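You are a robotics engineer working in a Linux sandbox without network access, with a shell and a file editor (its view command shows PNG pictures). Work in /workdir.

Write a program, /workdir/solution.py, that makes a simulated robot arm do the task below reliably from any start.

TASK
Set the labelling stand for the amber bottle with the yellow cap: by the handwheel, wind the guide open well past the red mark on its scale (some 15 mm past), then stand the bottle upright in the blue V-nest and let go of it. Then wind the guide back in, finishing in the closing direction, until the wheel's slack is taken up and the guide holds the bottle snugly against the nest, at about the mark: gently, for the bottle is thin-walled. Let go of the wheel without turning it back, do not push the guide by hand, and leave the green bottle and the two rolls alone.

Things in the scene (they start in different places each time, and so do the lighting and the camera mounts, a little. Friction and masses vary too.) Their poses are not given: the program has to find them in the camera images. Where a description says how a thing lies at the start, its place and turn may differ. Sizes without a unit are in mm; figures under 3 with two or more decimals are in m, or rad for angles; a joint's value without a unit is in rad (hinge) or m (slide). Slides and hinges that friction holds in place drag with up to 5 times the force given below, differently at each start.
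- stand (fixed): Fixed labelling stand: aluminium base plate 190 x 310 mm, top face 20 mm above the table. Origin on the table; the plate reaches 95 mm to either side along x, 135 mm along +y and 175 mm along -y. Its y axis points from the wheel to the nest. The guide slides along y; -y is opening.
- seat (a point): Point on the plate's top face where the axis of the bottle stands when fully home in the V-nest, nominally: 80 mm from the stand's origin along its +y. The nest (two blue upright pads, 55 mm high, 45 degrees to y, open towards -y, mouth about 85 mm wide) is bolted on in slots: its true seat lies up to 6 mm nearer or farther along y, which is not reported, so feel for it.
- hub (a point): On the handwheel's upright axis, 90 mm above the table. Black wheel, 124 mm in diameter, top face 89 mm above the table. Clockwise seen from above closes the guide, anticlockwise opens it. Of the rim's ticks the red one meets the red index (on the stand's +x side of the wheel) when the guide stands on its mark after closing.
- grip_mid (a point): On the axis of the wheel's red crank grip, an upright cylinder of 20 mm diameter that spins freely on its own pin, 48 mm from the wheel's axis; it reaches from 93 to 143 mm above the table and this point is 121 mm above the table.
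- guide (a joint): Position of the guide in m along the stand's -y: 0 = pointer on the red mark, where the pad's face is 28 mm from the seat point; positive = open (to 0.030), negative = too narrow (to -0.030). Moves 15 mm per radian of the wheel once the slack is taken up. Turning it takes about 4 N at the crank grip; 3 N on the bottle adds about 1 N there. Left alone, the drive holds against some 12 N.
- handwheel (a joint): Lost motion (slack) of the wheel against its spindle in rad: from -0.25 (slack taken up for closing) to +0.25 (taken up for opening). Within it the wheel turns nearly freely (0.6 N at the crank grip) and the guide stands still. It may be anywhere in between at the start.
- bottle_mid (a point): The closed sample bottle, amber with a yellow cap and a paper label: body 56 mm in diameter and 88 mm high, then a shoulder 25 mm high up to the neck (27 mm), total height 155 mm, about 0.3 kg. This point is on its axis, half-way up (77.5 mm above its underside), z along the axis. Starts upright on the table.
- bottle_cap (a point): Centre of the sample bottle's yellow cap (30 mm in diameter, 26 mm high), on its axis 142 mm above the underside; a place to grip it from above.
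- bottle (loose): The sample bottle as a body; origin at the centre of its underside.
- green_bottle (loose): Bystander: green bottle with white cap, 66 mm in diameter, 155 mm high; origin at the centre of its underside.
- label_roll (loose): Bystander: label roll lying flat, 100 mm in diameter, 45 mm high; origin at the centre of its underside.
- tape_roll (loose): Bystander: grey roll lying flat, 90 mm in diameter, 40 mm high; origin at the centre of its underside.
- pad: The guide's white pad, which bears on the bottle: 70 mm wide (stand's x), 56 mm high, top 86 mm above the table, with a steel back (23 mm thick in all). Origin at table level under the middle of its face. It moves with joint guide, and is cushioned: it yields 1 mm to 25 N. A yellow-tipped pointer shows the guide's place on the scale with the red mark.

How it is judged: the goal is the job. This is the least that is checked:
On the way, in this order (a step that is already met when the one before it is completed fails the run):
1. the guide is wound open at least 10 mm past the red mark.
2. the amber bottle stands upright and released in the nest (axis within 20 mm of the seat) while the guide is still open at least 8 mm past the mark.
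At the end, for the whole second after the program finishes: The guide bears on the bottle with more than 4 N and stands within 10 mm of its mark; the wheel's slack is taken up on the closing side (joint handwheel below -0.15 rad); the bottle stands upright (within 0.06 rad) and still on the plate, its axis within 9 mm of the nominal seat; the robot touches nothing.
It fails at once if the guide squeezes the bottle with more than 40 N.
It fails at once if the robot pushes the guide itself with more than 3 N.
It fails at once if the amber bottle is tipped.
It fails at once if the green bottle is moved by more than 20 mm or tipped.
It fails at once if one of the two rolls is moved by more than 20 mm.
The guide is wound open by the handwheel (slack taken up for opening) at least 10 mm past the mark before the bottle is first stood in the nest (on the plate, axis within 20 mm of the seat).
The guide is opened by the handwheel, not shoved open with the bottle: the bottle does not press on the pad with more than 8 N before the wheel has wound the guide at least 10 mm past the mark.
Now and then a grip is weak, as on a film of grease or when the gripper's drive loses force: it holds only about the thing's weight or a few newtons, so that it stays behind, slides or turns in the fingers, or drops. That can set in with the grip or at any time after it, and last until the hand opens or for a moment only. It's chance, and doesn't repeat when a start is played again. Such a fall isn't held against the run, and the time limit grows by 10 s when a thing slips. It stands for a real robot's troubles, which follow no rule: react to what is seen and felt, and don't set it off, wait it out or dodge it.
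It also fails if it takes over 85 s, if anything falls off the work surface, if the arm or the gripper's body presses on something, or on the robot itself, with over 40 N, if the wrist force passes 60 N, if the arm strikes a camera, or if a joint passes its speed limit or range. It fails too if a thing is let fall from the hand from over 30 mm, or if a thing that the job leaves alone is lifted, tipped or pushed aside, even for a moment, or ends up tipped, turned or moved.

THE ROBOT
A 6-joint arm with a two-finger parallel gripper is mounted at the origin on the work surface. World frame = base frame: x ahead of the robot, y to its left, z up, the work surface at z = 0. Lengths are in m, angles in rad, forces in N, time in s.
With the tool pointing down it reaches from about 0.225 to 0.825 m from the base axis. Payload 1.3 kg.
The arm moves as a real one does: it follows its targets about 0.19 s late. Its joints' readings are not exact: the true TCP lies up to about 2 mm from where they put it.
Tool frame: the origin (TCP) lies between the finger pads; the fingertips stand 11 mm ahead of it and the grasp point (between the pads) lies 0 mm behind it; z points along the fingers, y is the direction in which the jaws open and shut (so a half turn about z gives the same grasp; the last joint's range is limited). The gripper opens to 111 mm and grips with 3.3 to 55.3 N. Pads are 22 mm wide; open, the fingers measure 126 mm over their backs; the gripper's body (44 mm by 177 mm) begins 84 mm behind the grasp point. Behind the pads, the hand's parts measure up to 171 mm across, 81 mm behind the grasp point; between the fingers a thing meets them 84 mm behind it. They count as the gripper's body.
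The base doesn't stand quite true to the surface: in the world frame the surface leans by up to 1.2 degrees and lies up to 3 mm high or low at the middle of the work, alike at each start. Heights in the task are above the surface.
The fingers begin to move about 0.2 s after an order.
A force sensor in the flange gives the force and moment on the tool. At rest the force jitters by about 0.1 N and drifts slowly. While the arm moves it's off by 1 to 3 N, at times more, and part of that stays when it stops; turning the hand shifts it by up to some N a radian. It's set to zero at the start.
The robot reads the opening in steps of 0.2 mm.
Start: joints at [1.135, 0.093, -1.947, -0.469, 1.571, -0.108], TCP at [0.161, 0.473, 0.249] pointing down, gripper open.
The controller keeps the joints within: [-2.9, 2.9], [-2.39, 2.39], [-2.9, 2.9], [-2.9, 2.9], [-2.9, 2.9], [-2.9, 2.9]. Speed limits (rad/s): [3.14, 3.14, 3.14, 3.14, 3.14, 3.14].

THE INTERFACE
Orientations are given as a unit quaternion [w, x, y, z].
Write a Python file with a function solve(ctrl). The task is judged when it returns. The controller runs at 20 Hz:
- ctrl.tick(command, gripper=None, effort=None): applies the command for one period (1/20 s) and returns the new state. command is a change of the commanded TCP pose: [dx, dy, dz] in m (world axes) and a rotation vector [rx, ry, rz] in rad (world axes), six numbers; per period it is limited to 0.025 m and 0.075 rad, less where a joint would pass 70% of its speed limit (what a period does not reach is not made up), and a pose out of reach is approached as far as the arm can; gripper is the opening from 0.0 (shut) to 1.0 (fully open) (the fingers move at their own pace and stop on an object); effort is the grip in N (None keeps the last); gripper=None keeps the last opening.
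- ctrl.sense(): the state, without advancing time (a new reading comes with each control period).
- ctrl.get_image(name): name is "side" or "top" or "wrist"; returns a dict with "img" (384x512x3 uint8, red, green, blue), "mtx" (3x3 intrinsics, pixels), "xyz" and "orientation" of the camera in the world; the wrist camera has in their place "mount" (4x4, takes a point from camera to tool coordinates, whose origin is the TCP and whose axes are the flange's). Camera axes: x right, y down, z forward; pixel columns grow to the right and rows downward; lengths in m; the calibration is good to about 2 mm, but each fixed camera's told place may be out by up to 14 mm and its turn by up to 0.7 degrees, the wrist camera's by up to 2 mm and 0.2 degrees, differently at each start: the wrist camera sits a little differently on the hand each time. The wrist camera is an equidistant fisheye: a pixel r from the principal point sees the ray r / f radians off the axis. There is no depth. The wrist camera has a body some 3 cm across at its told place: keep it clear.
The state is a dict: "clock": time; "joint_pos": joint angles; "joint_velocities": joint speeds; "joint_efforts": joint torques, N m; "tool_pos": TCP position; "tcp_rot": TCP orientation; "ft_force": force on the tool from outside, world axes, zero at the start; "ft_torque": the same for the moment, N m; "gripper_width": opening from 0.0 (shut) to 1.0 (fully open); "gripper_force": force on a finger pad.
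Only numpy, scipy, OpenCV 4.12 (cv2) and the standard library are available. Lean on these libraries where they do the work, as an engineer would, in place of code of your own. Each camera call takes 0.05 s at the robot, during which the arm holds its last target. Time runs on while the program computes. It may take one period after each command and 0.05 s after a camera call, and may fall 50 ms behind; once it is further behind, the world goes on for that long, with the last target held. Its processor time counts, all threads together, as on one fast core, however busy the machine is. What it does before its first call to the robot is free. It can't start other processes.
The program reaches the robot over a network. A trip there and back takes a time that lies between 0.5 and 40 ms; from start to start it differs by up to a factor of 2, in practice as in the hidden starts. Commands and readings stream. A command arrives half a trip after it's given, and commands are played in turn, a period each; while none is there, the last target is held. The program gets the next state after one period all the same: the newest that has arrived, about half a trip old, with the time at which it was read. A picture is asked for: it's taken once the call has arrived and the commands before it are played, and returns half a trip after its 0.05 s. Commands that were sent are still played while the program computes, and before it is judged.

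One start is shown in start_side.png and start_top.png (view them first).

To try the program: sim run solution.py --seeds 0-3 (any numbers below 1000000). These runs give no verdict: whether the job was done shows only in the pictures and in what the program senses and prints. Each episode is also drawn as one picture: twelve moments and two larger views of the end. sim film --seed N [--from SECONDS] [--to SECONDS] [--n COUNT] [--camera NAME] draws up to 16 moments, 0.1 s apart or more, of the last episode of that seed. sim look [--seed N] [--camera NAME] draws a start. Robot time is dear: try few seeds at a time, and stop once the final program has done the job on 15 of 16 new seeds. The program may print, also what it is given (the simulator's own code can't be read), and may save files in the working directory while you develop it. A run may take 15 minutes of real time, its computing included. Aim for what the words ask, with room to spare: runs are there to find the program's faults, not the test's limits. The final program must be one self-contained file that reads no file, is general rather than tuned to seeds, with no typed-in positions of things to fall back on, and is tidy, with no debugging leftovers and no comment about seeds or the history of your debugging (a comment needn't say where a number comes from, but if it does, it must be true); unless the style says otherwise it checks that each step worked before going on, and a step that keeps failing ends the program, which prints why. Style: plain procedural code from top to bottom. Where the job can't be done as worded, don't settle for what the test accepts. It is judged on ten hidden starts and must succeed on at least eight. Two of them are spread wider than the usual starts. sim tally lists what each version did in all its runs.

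```bash
cd /workdir; ls -la; sim --help; nproc; python3 -V
```

View /workdir/start_side.png

View /workdir/start_top.png

```text
total 512
drwxr-xr-x  3 agent agent   4096 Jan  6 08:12 .
drwxr-xr-x 23 root  root    4096 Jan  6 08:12 ..
drwxr-xr-x  2 agent agent   4096 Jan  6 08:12 pics
-rw-r--r--  1 agent agent 280717 Jan  1  1970 start_side.png
-rw-r--r--  1 agent agent 227890 Jan  1  1970 start_top.png
usage: sim [-h] {run,look,film,tally} ...

positional arguments:
  {run,look,film,tally}

options:
  -h, --help            show this help message and exit
4
Python 3.13.15
```

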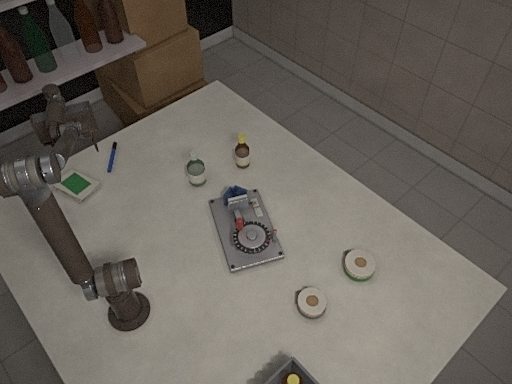

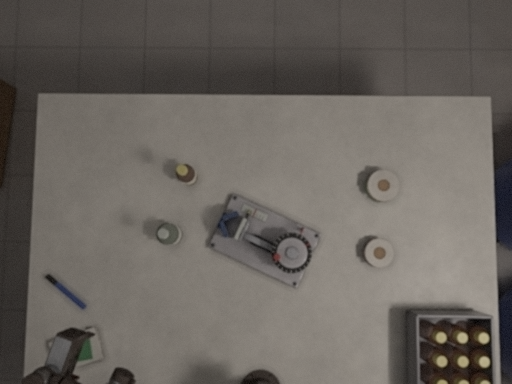

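```bash
cd /workdir; for c in run look film tally; do sim $c --help; done; ls pics; sim look --seed 1; sim look --seed 1 --camera wrist; ls pics; python3 -c "import cv2,scipy,numpy;print(cv2.__version__,scipy.__version__,numpy.__version__)"; pip list 2>/dev/null
```

```text
usage: sim run [-h] [--seeds SEEDS] [--film] program

positional arguments:
  program

options:
  -h, --help     show this help message and exit
  --seeds SEEDS
  --film
usage: sim look [-h] [--seed SEED] [--camera CAMERA]

options:
  -h, --help       show this help message and exit
  --seed SEED
  --camera CAMERA
usage: sim film [-h] [--seed SEED] [--from START] [--to STOP] [--n N]
                [--camera CAMERA]

options:
  -h, --help       show this help message and exit
  --seed SEED
  --from START
  --to STOP
  --n N
  --camera CAMERA
usage: sim tally [-h] [program]

positional arguments:
  program

options:
  -h, --help  show this help message and exit
picture: /workdir/pics/look_1.png
picture: /workdir/pics/look_2.png
look_1.png
look_2.png
4.12.0 1.16.1 2.3.5
```

View /workdir/pics/look_1.png

View /workdir/pics/look_2.png

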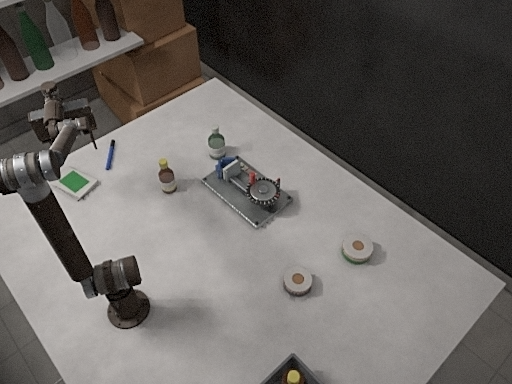

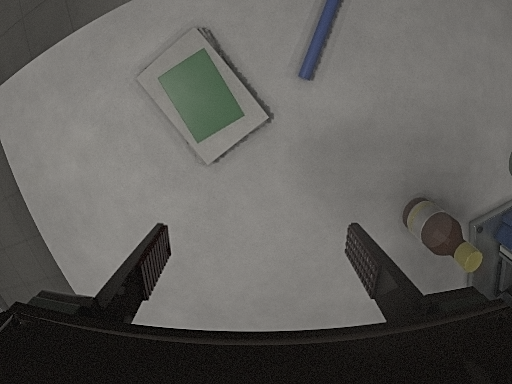

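```bash
cd /workdir; mkdir -p data; cat > grab.py <<'E'
import pickle, os, numpy as np
def solve(ctrl):
    d={n:ctrl.get_image(n) for n in ("top","side","wrist")}
    d["s"]=ctrl.sense()
    i=0
    while True:
        try:
            f=open(f"/workdir/data/s{i}.pkl","xb");break
        except FileExistsError: i+=1
    pickle.dump(d,f)
    np.set_printoptions(precision=4,suppress=True)
    print(i)
    if i<2:
        for n in ("top","side","wrist"): print(n,{k:v for k,v in d[n].items() if k!="img"})
        print(d["s"])
E
time sim run grab.py --seeds 0-11
```

```text
seed 0: ran (1.57 s)
  peaks (forces smoothed over 0.04 s; joint_speed as a share of its limit): {'wrist_N': 0.04, 'joint_speed': 0.0}
  printed:
    3
seed 1: ran (1.56 s)
  peaks (forces smoothed over 0.04 s; joint_speed as a share of its limit): {'wrist_N': 0.04, 'joint_speed': 0.0}
  printed:
    0
    top {'mtx': array([[462.3236,   0.    , 254.1665],
           [  0.    , 462.3236, 203.8801],
           [  0.    ,   0.    ,   1.    ]]), 'xyz': array([0.4486, 0.0033, 1.4541]), 'orientation': array([-0.0289,  0.7117, -0.7014,  0.0269])}
    side {'mtx': array([[431.7075,   0.    , 255.7326],
           [  0.    , 431.7075, 190.8526],
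           [  0.    ,   0.    ,   1.    ]]), 'xyz': array([-0.0821, -0.7155,  1.2538]), 'orientation': array([-0.3202,  0.8754, -0.3436,  0.1147])}
    wrist {'mtx': array([[297.3186,   0.    , 252.8233],
           [  0.    , 297.3186, 188.1131],
           [  0.    ,   0.    ,   1.    ]]), 'mount': array([[ 0.0003, -0.959 , -0.2833,  0.0806],
           [ 1.    ,  0.0006, -0.0011, -0.0044],
           [ 0.0012, -0.2833,  0.959 , -0.1543],
           [ 0.    ,  0.    ,  0.    ,  1.    ]])}
    {'clock': 0.2417, 'joint_pos': array([ 1.1377,  0.0928, -1.9473, -0.4594,  1.5766, -0.1076]), 'joint_velocities': array([-0.0009, -0.0006,  0.0013, -0.001 , -0.0014, -0.0002]), 'joint_efforts': array([ -0.0871, -16.684 ,  11.9059,  -1.6529,  -0.0693,  -0.0275]), 'tool_pos': array([0.1579, 0.4723, 0.2479]), 'tcp_rot': array([-0.0001,  0.8123,  0.5832, -0.0057]), 'ft_force': array([-0.0555,  0.0929,  0.0364]), 'ft_torque': array([-0.0118,  0.0045, -0.0007]), 'gripper_force': 0.0, 'gripper_width': 1.0005849532037436}
seed 2: ran (1.55 s)
  peaks (forces smoothed over 0.04 s; joint_speed as a share of its limit): {'wrist_N': 0.04, 'joint_speed': 0.0}
  printed:
    1
    top {'mtx': array([[462.3236,   0.    , 254.1665],
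           [  0.    , 462.3236, 203.8801],
           [  0.    ,   0.    ,   1.    ]]), 'xyz': array([ 0.4534, -0.0293,  1.4637]), 'orientation': array([ 0.0431, -0.7062,  0.7066, -0.0109])}
    side {'mtx': array([[431.7075,   0.    , 255.7326],
           [  0.    , 431.7075, 190.8526],
           [  0.    ,   0.    ,   1.    ]]), 'xyz': array([-0.0949, -0.6998,  1.2636]), 'orientation': array([-0.3272,  0.8739, -0.3359,  0.1282])}
    wrist {'mtx': array([[297.3186,   0.    , 252.8233],
           [  0.    , 297.3186, 188.1131],
           [  0.    ,   0.    ,   1.    ]]), 'mount': array([[ 0.0003, -0.959 , -0.2833,  0.0806],
           [ 1.    ,  0.0006, -0.0011, -0.0044],
           [ 0.0012, -0.2833,  0.959 , -0.1543],
           [ 0.    ,  0.    ,  0.    ,  1.    ]])}
    {'clock': 0.2333, 'joint_pos': array([ 1.1377,  0.0928, -1.9473, -0.4594,  1.5766, -0.1076]), 'joint_velocities': array([ 0.0003,  0.0012,  0.0016, -0.0003, -0.0008,  0.0003]), 'joint_efforts': array([ -0.066 , -16.7393,  11.9425,  -1.6167,   0.0087,  -0.0402]), 'tool_pos': array([0.1578, 0.4723, 0.2479]), 'tcp_rot': array([-0.0001,  0.8123,  0.5832, -0.0058]), 'ft_force': array([-0.1108, -0.2493, -0.3228]), 'ft_torque': array([ 0.0052,  0.0092, -0.0041]), 'gripper_force': 0.0, 'gripper_width': 1.0005849532037436}
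seed 3: ran (1.55 s)
  peaks (forces smoothed over 0.04 s; joint_speed as a share of its limit): {'wrist_N': 0.04, 'joint_speed': 0.0}
  printed:
    2
seed 4: ran (1.54 s)
  peaks (forces smoothed over 0.04 s; joint_speed as a share of its limit): {'wrist_N': 0.04, 'joint_speed': 0.0}
  printed:
    4
seed 5: ran (1.54 s)
  peaks (forces smoothed over 0.04 s; joint_speed as a share of its limit): {'wrist_N': 0.04, 'joint_speed': 0.0}
  printed:
    5
seed 6: ran (1.57 s)
  peaks (forces smoothed over 0.04 s; joint_speed as a share of its limit): {'wrist_N': 0.04, 'joint_speed': 0.0}
  printed:
    6
seed 7: ran (1.55 s)
  peaks (forces smoothed over 0.04 s; joint_speed as a share of its limit): {'wrist_N': 0.04, 'joint_speed': 0.0}
  printed:
    7
seed 8: ran (1.56 s)
  peaks (forces smoothed over 0.04 s; joint_speed as a share of its limit): {'wrist_N': 0.04, 'joint_speed': 0.0}
  printed:
    8
seed 9: ran (1.52 s)
  peaks (forces smoothed over 0.04 s; joint_speed as a share of its limit): {'wrist_N': 0.04, 'joint_speed': 0.0}
  printed:
    9
seed 10: ran (1.57 s)
  peaks (forces smoothed over 0.04 s; joint_speed as a share of its limit): {'wrist_N': 0.04, 'joint_speed': 0.0}
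  printed:
    11
seed 11: ran (1.52 s)
  peaks (forces smoothed over 0.04 s; joint_speed as a share of its limit): {'wrist_N': 0.04, 'joint_speed': 0.0}
  printed:
    10
12 run

real	0m13.202s
user	0m0.036s
sys	0m0.000s
```

```bash
cd /workdir; cat > mont.py <<'E'
import pickle,cv2,numpy as np
ims=[pickle.load(open(f"data/s{i}.pkl","rb"))["top"]["img"][70:,:,::-1] for i in range(12)]
cv2.imwrite("pics/m.png",np.vstack([np.hstack(ims[i:i+3]) for i in range(0,12,3)]))
ims=[cv2.resize(pickle.load(open(f"data/s{i}.pkl","rb"))["side"]["img"][100:330,130:400,::-1],None,fx=1.9,fy=1.9,interpolation=cv2.INTER_CUBIC) for i in range(12)]
cv2.imwrite("pics/m2.png",np.vstack([np.hstack(ims[i:i+4]) for i in range(0,12,4)]))
E
python3 mont.py
```

View /workdir/pics/m.png

View /workdir/pics/m2.png

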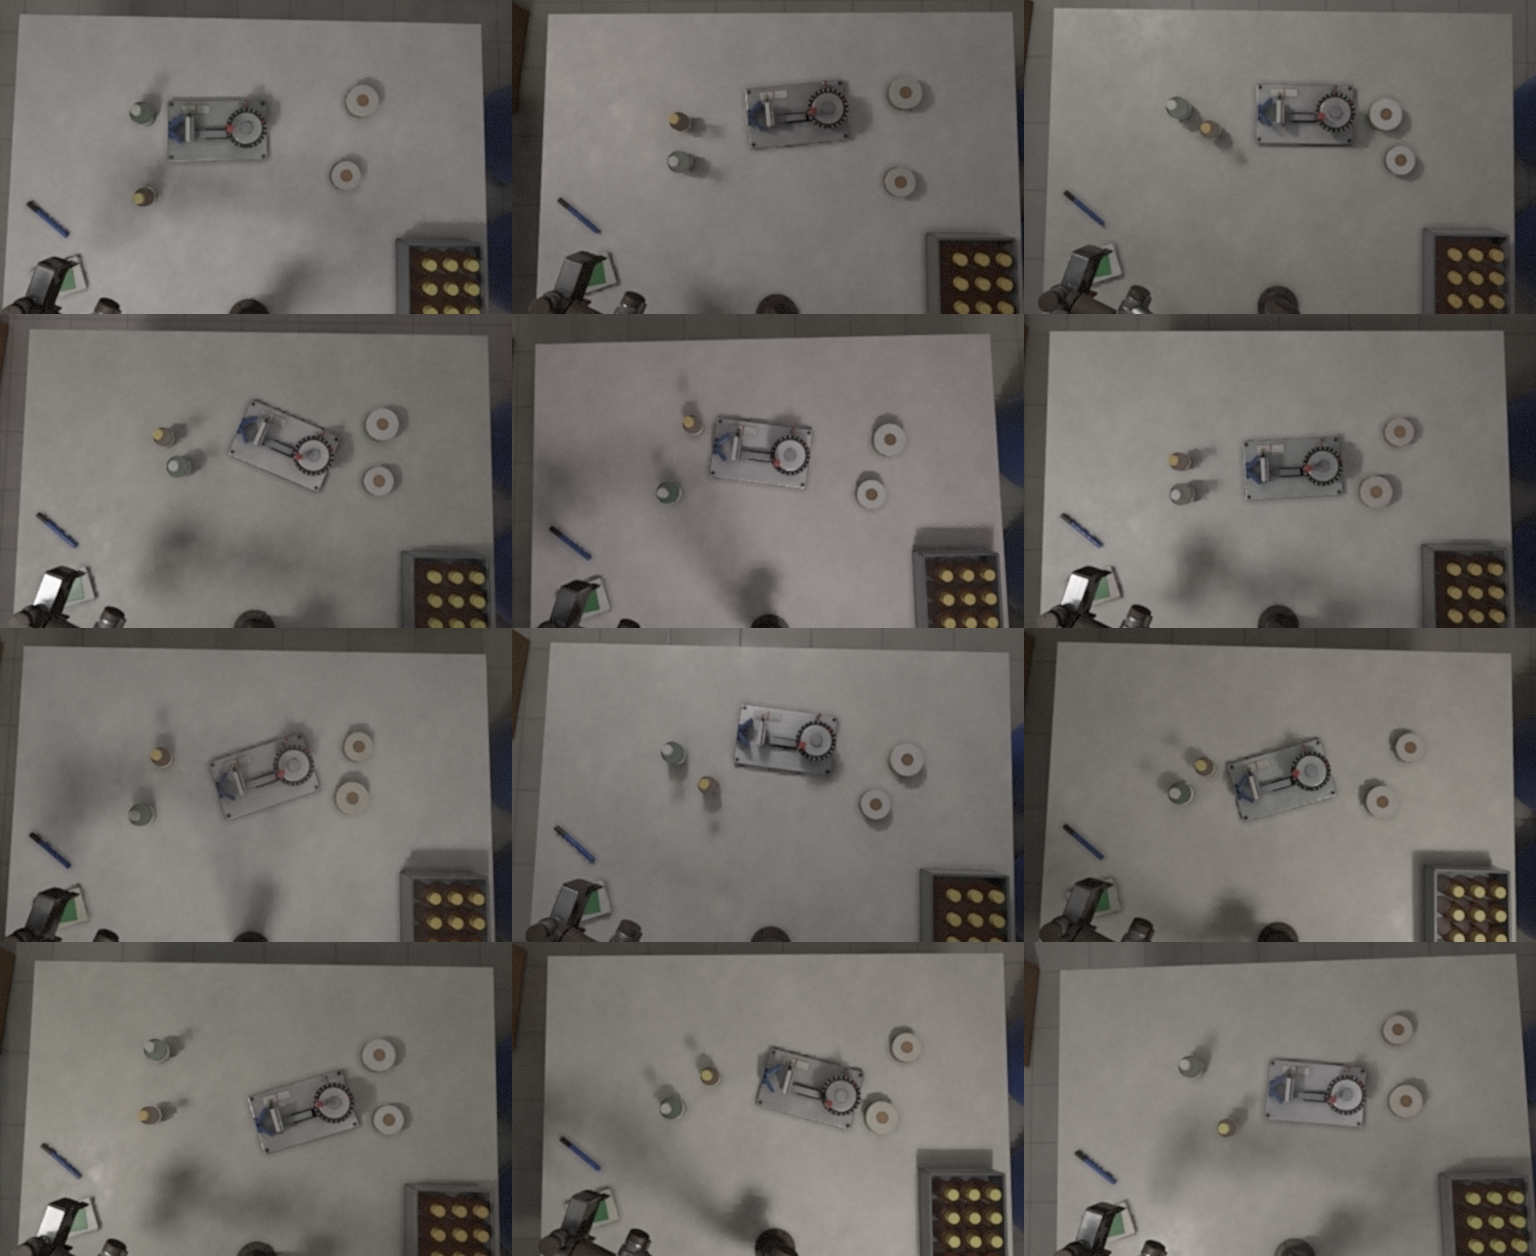

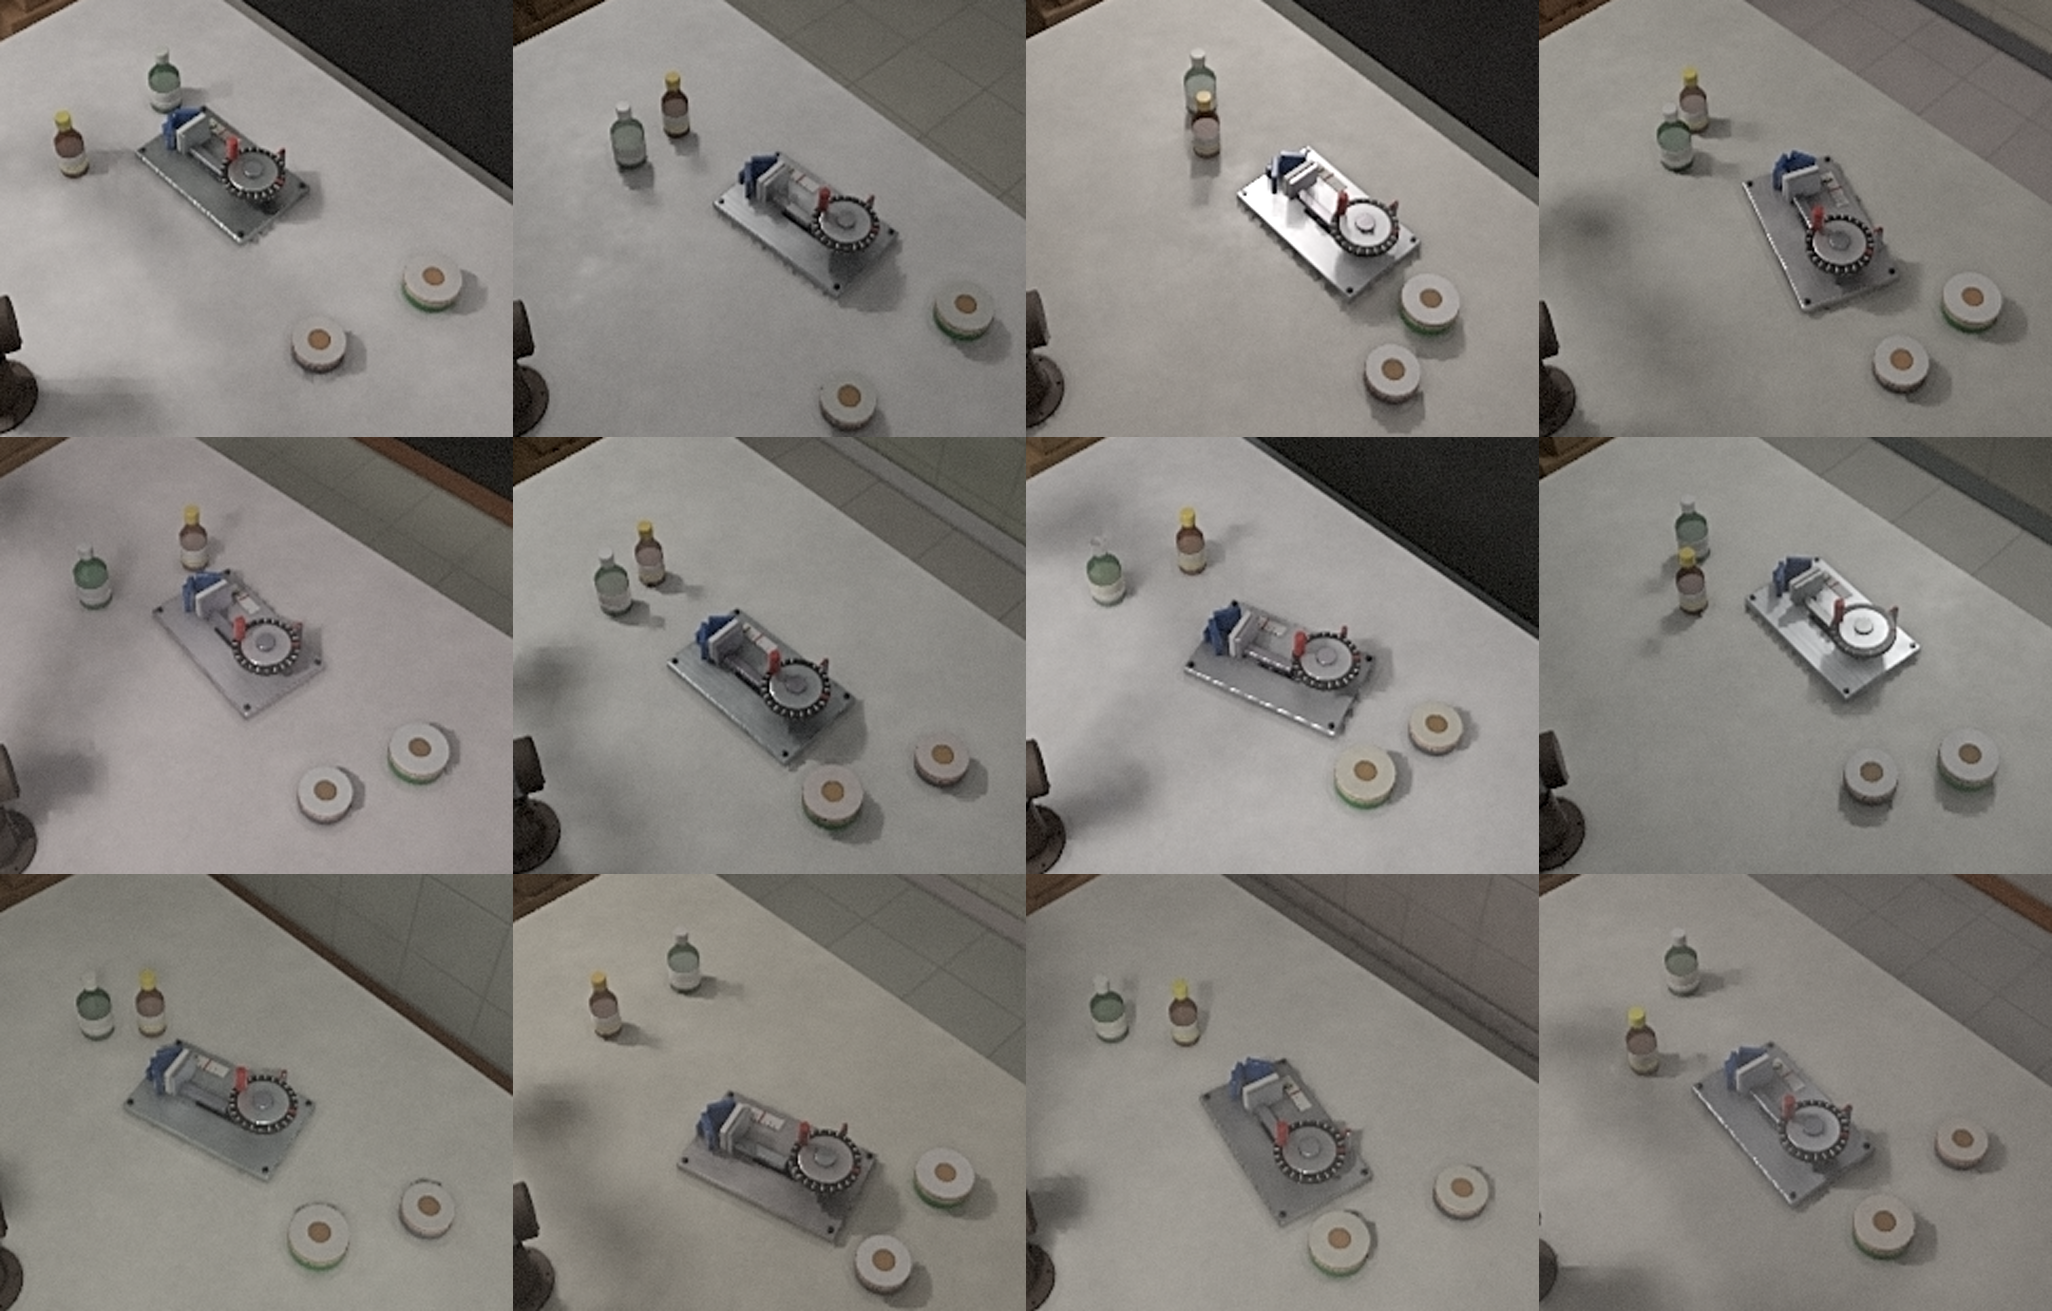

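```bash
cd /workdir; cat > c1.py <<'E'
import pickle,cv2,numpy as np
from scipy.spatial.transform import Rotation as Rot
def ray(c,uv):
    R=Rot.from_quat(c["orientation"],scalar_first=True).as_matrix()
    return R@np.linalg.solve(c["mtx"],[uv[0],uv[1],1])
def hit(c,uv,z):
    d=ray(c,uv);return c["xyz"]+d*(z-c["xyz"][2])/d[2]
np.set_printoptions(precision=3,suppress=True)
for i in range(12):
    c=pickle.load(open(f"data/s{i}.pkl","rb"))["top"]
    im=cv2.GaussianBlur(c["img"].astype(np.float32),(0,0),0.8)
    r,g,b=im[...,0],im[...,1],im[...,2]; s=r+g+b+30
    print(i)
    for n,m,t,z in (("red",(r-np.maximum(g,b))/s,.09,.13),("blue",(b-np.maximum(r,g))/s,.06,.06),("yel",(np.minimum(r,g)-b)/s,.11,.15)):
        k,lab,st,ce=cv2.connectedComponentsWithStats((m>t).astype(np.uint8))
        print("  ",n,[(int(st[j,4]),round(float(m[lab==j].max()),2),tuple(hit(c,ce[j],z)[:2].round(3).tolist())) for j in range(1,k) if st[j,4]>5 and hit(c,ce[j],z)[0]>.2])
E
python3 c1.py
python3 - <<'E'
import pickle,cv2,numpy as np
ims=[cv2.resize(pickle.load(open(f"/workdir/data/s{i}.pkl","rb"))["top"]["img"][130:280,120:360,::-1],None,fx=4,fy=4,interpolation=cv2.INTER_CUBIC) for i in (0,2,6,7)]
cv2.imwrite("/workdir/pics/m.png",np.vstack([np.hstack(ims[i:i+2]) for i in (0,2)]))
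E
```

View /workdir/pics/m.png

```text
0
   red [(53, 0.18, (0.569, 0.081)), (352, 0.12, (0.209, -0.514))]
   blue [(2181, 0.12, (0.566, -0.732)), (136, 0.09, (0.572, 0.252)), (201, 0.13, (0.285, 0.608))]
   yel [(7, 0.11, (0.367, 0.331)), (72, 0.13, (0.202, -0.482)), (25, 0.13, (0.201, -0.563)), (78, 0.13, (0.202, -0.595))]
1
   red [(79, 0.1, (0.913, 0.78)), (10, 0.09, (0.924, 0.799)), (7, 0.1, (0.861, 0.791)), (46, 0.1, (0.826, 0.789)), (20, 0.1, (0.796, 0.789)), (11, 0.09, (0.771, 0.788)), (6, 0.09, (0.755, 0.794)), (40, 0.1, (0.717, 0.789)), (7, 0.09, (0.687, 0.792)), (8, 0.1, (0.652, 0.79)), (43, 0.17, (0.624, -0.102))]
   blue [(366, 0.14, (0.595, -0.725)), (66, 0.07, (0.62, 0.075)), (152, 0.11, (0.301, 0.597)), (23, 0.1, (0.284, -0.718))]
   yel [(22, 0.12, (0.225, -0.51)), (8, 0.12, (0.228, -0.562)), (6, 0.12, (0.225, -0.484)), (28, 0.12, (0.21, -0.56)), (39, 0.12, (0.209, -0.617)), (17, 0.11, (0.207, -0.504))]
2
   red [(49, 0.18, (0.593, -0.133))]
   blue [(1524, 0.12, (0.595, -0.77)), (87, 0.08, (0.61, 0.041)), (142, 0.11, (0.292, 0.579)), (1336, 0.13, (0.218, -0.77))]
   yel [(18, 0.12, (0.2, -0.58)), (20, 0.12, (0.201, -0.638))]
3
   red [(70, 0.1, (0.909, 0.767)), (12, 0.09, (0.859, 0.769)), (33, 0.17, (0.537, -0.123)), (49, 0.11, (0.22, -0.505)), (40, 0.11, (0.22, -0.565)), (55, 0.11, (0.208, -0.607))]
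   blue [(1478, 0.12, (0.576, -0.751)), (120, 0.09, (0.634, 0.035)), (174, 0.12, (0.304, 0.598))]
   yel [(63, 0.13, (0.202, -0.618)), (38, 0.12, (0.201, -0.502)), (47, 0.12, (0.2, -0.559))]
4
   red [(43, 0.17, (0.524, -0.029)), (174, 0.12, (0.204, -0.58))]
   blue [(1616, 0.14, (0.552, -0.745)), (86, 0.08, (0.583, 0.145)), (1049, 0.1, (0.209, -0.733)), (183, 0.13, (0.293, 0.594))]
   yel [(15, 0.13, (0.2, -0.597))]
5
   red [(45, 0.18, (0.491, -0.089)), (52, 0.12, (0.219, -0.502)), (128, 0.12, (0.21, -0.587))]
   blue [(1991, 0.13, (0.579, -0.757)), (103, 0.09, (0.488, 0.081)), (116, 0.1, (0.302, 0.589)), (1658, 0.13, (0.2, -0.746))]
   yel [(18, 0.11, (0.201, -0.611))]
6
   red [(35, 0.15, (0.539, -0.084)), (141, 0.11, (0.215, -0.601))]
   blue [(1088, 0.12, (0.557, -0.762)), (170, 0.13, (0.29, 0.583)), (974, 0.11, (0.21, -0.755))]
   yel [(9, 0.12, (0.211, -0.501)), (14, 0.12, (0.21, -0.561)), (45, 0.13, (0.206, -0.627)), (18, 0.12, (0.201, -0.515)), (23, 0.12, (0.202, -0.573))]
7
   red [(50, 0.18, (0.613, -0.079))]
   blue [(111, 0.08, (0.655, 0.099)), (802, 0.16, (0.591, -0.735)), (197, 0.13, (0.291, 0.583)), (556, 0.13, (0.222, -0.732))]
   yel [(27, 0.12, (0.207, -0.508)), (34, 0.12, (0.208, -0.566)), (49, 0.12, (0.208, -0.621))]
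8
   red [(3339, 0.15, (1.118, 0.023)), (126, 0.11, (0.889, 0.772)), (12, 0.1, (0.821, 0.773)), (46, 0.18, (0.526, -0.048)), (34, 0.11, (0.218, -0.517)), (41, 0.11, (0.218, -0.57))]
   blue [(1448, 0.12, (0.561, -0.765)), (12, 0.07, (0.49, 0.121)), (11, 0.07, (0.458, 0.116)), (140, 0.11, (0.294, 0.585)), (1386, 0.1, (0.2, -0.76))]
   yel [(16, 0.12, (0.544, 0.23)), (21, 0.12, (0.208, -0.506)), (21, 0.13, (0.204, -0.621)), (19, 0.12, (0.203, -0.561))]
9
   red [(29, 0.16, (0.503, -0.169))]
   blue [(945, 0.12, (0.599, -0.735)), (68, 0.08, (0.441, 0.0)), (11, 0.06, (0.483, -0.746)), (112, 0.09, (0.311, 0.598)), (725, 0.11, (0.216, -0.728))]
   yel [(10, 0.11, (0.21, -0.615))]
10
   red [(31, 0.1, (0.902, 0.78)), (7, 0.09, (0.887, 0.791)), (6, 0.09, (0.857, 0.786)), (12, 0.09, (0.816, 0.778)), (30, 0.16, (0.444, -0.16)), (327, 0.12, (0.202, -0.563))]
   blue [(1164, 0.14, (0.571, -0.74)), (25, 0.07, (0.546, 0.01)), (23, 0.08, (0.514, 0.027)), (170, 0.12, (0.276, 0.59))]
   yel [(19, 0.12, (0.527, 0.198))]
11
   red [(29, 0.14, (0.483, -0.118)), (144, 0.12, (0.212, -0.578)), (36, 0.11, (0.217, -0.498))]
   blue [(669, 0.1, (0.578, -0.722)), (153, 0.11, (0.29, 0.6)), (40, 0.09, (0.257, -0.709))]
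   yel [(71, 0.13, (0.202, -0.494)), (86, 0.13, (0.202, -0.552)), (79, 0.13, (0.2, -0.608))]
```

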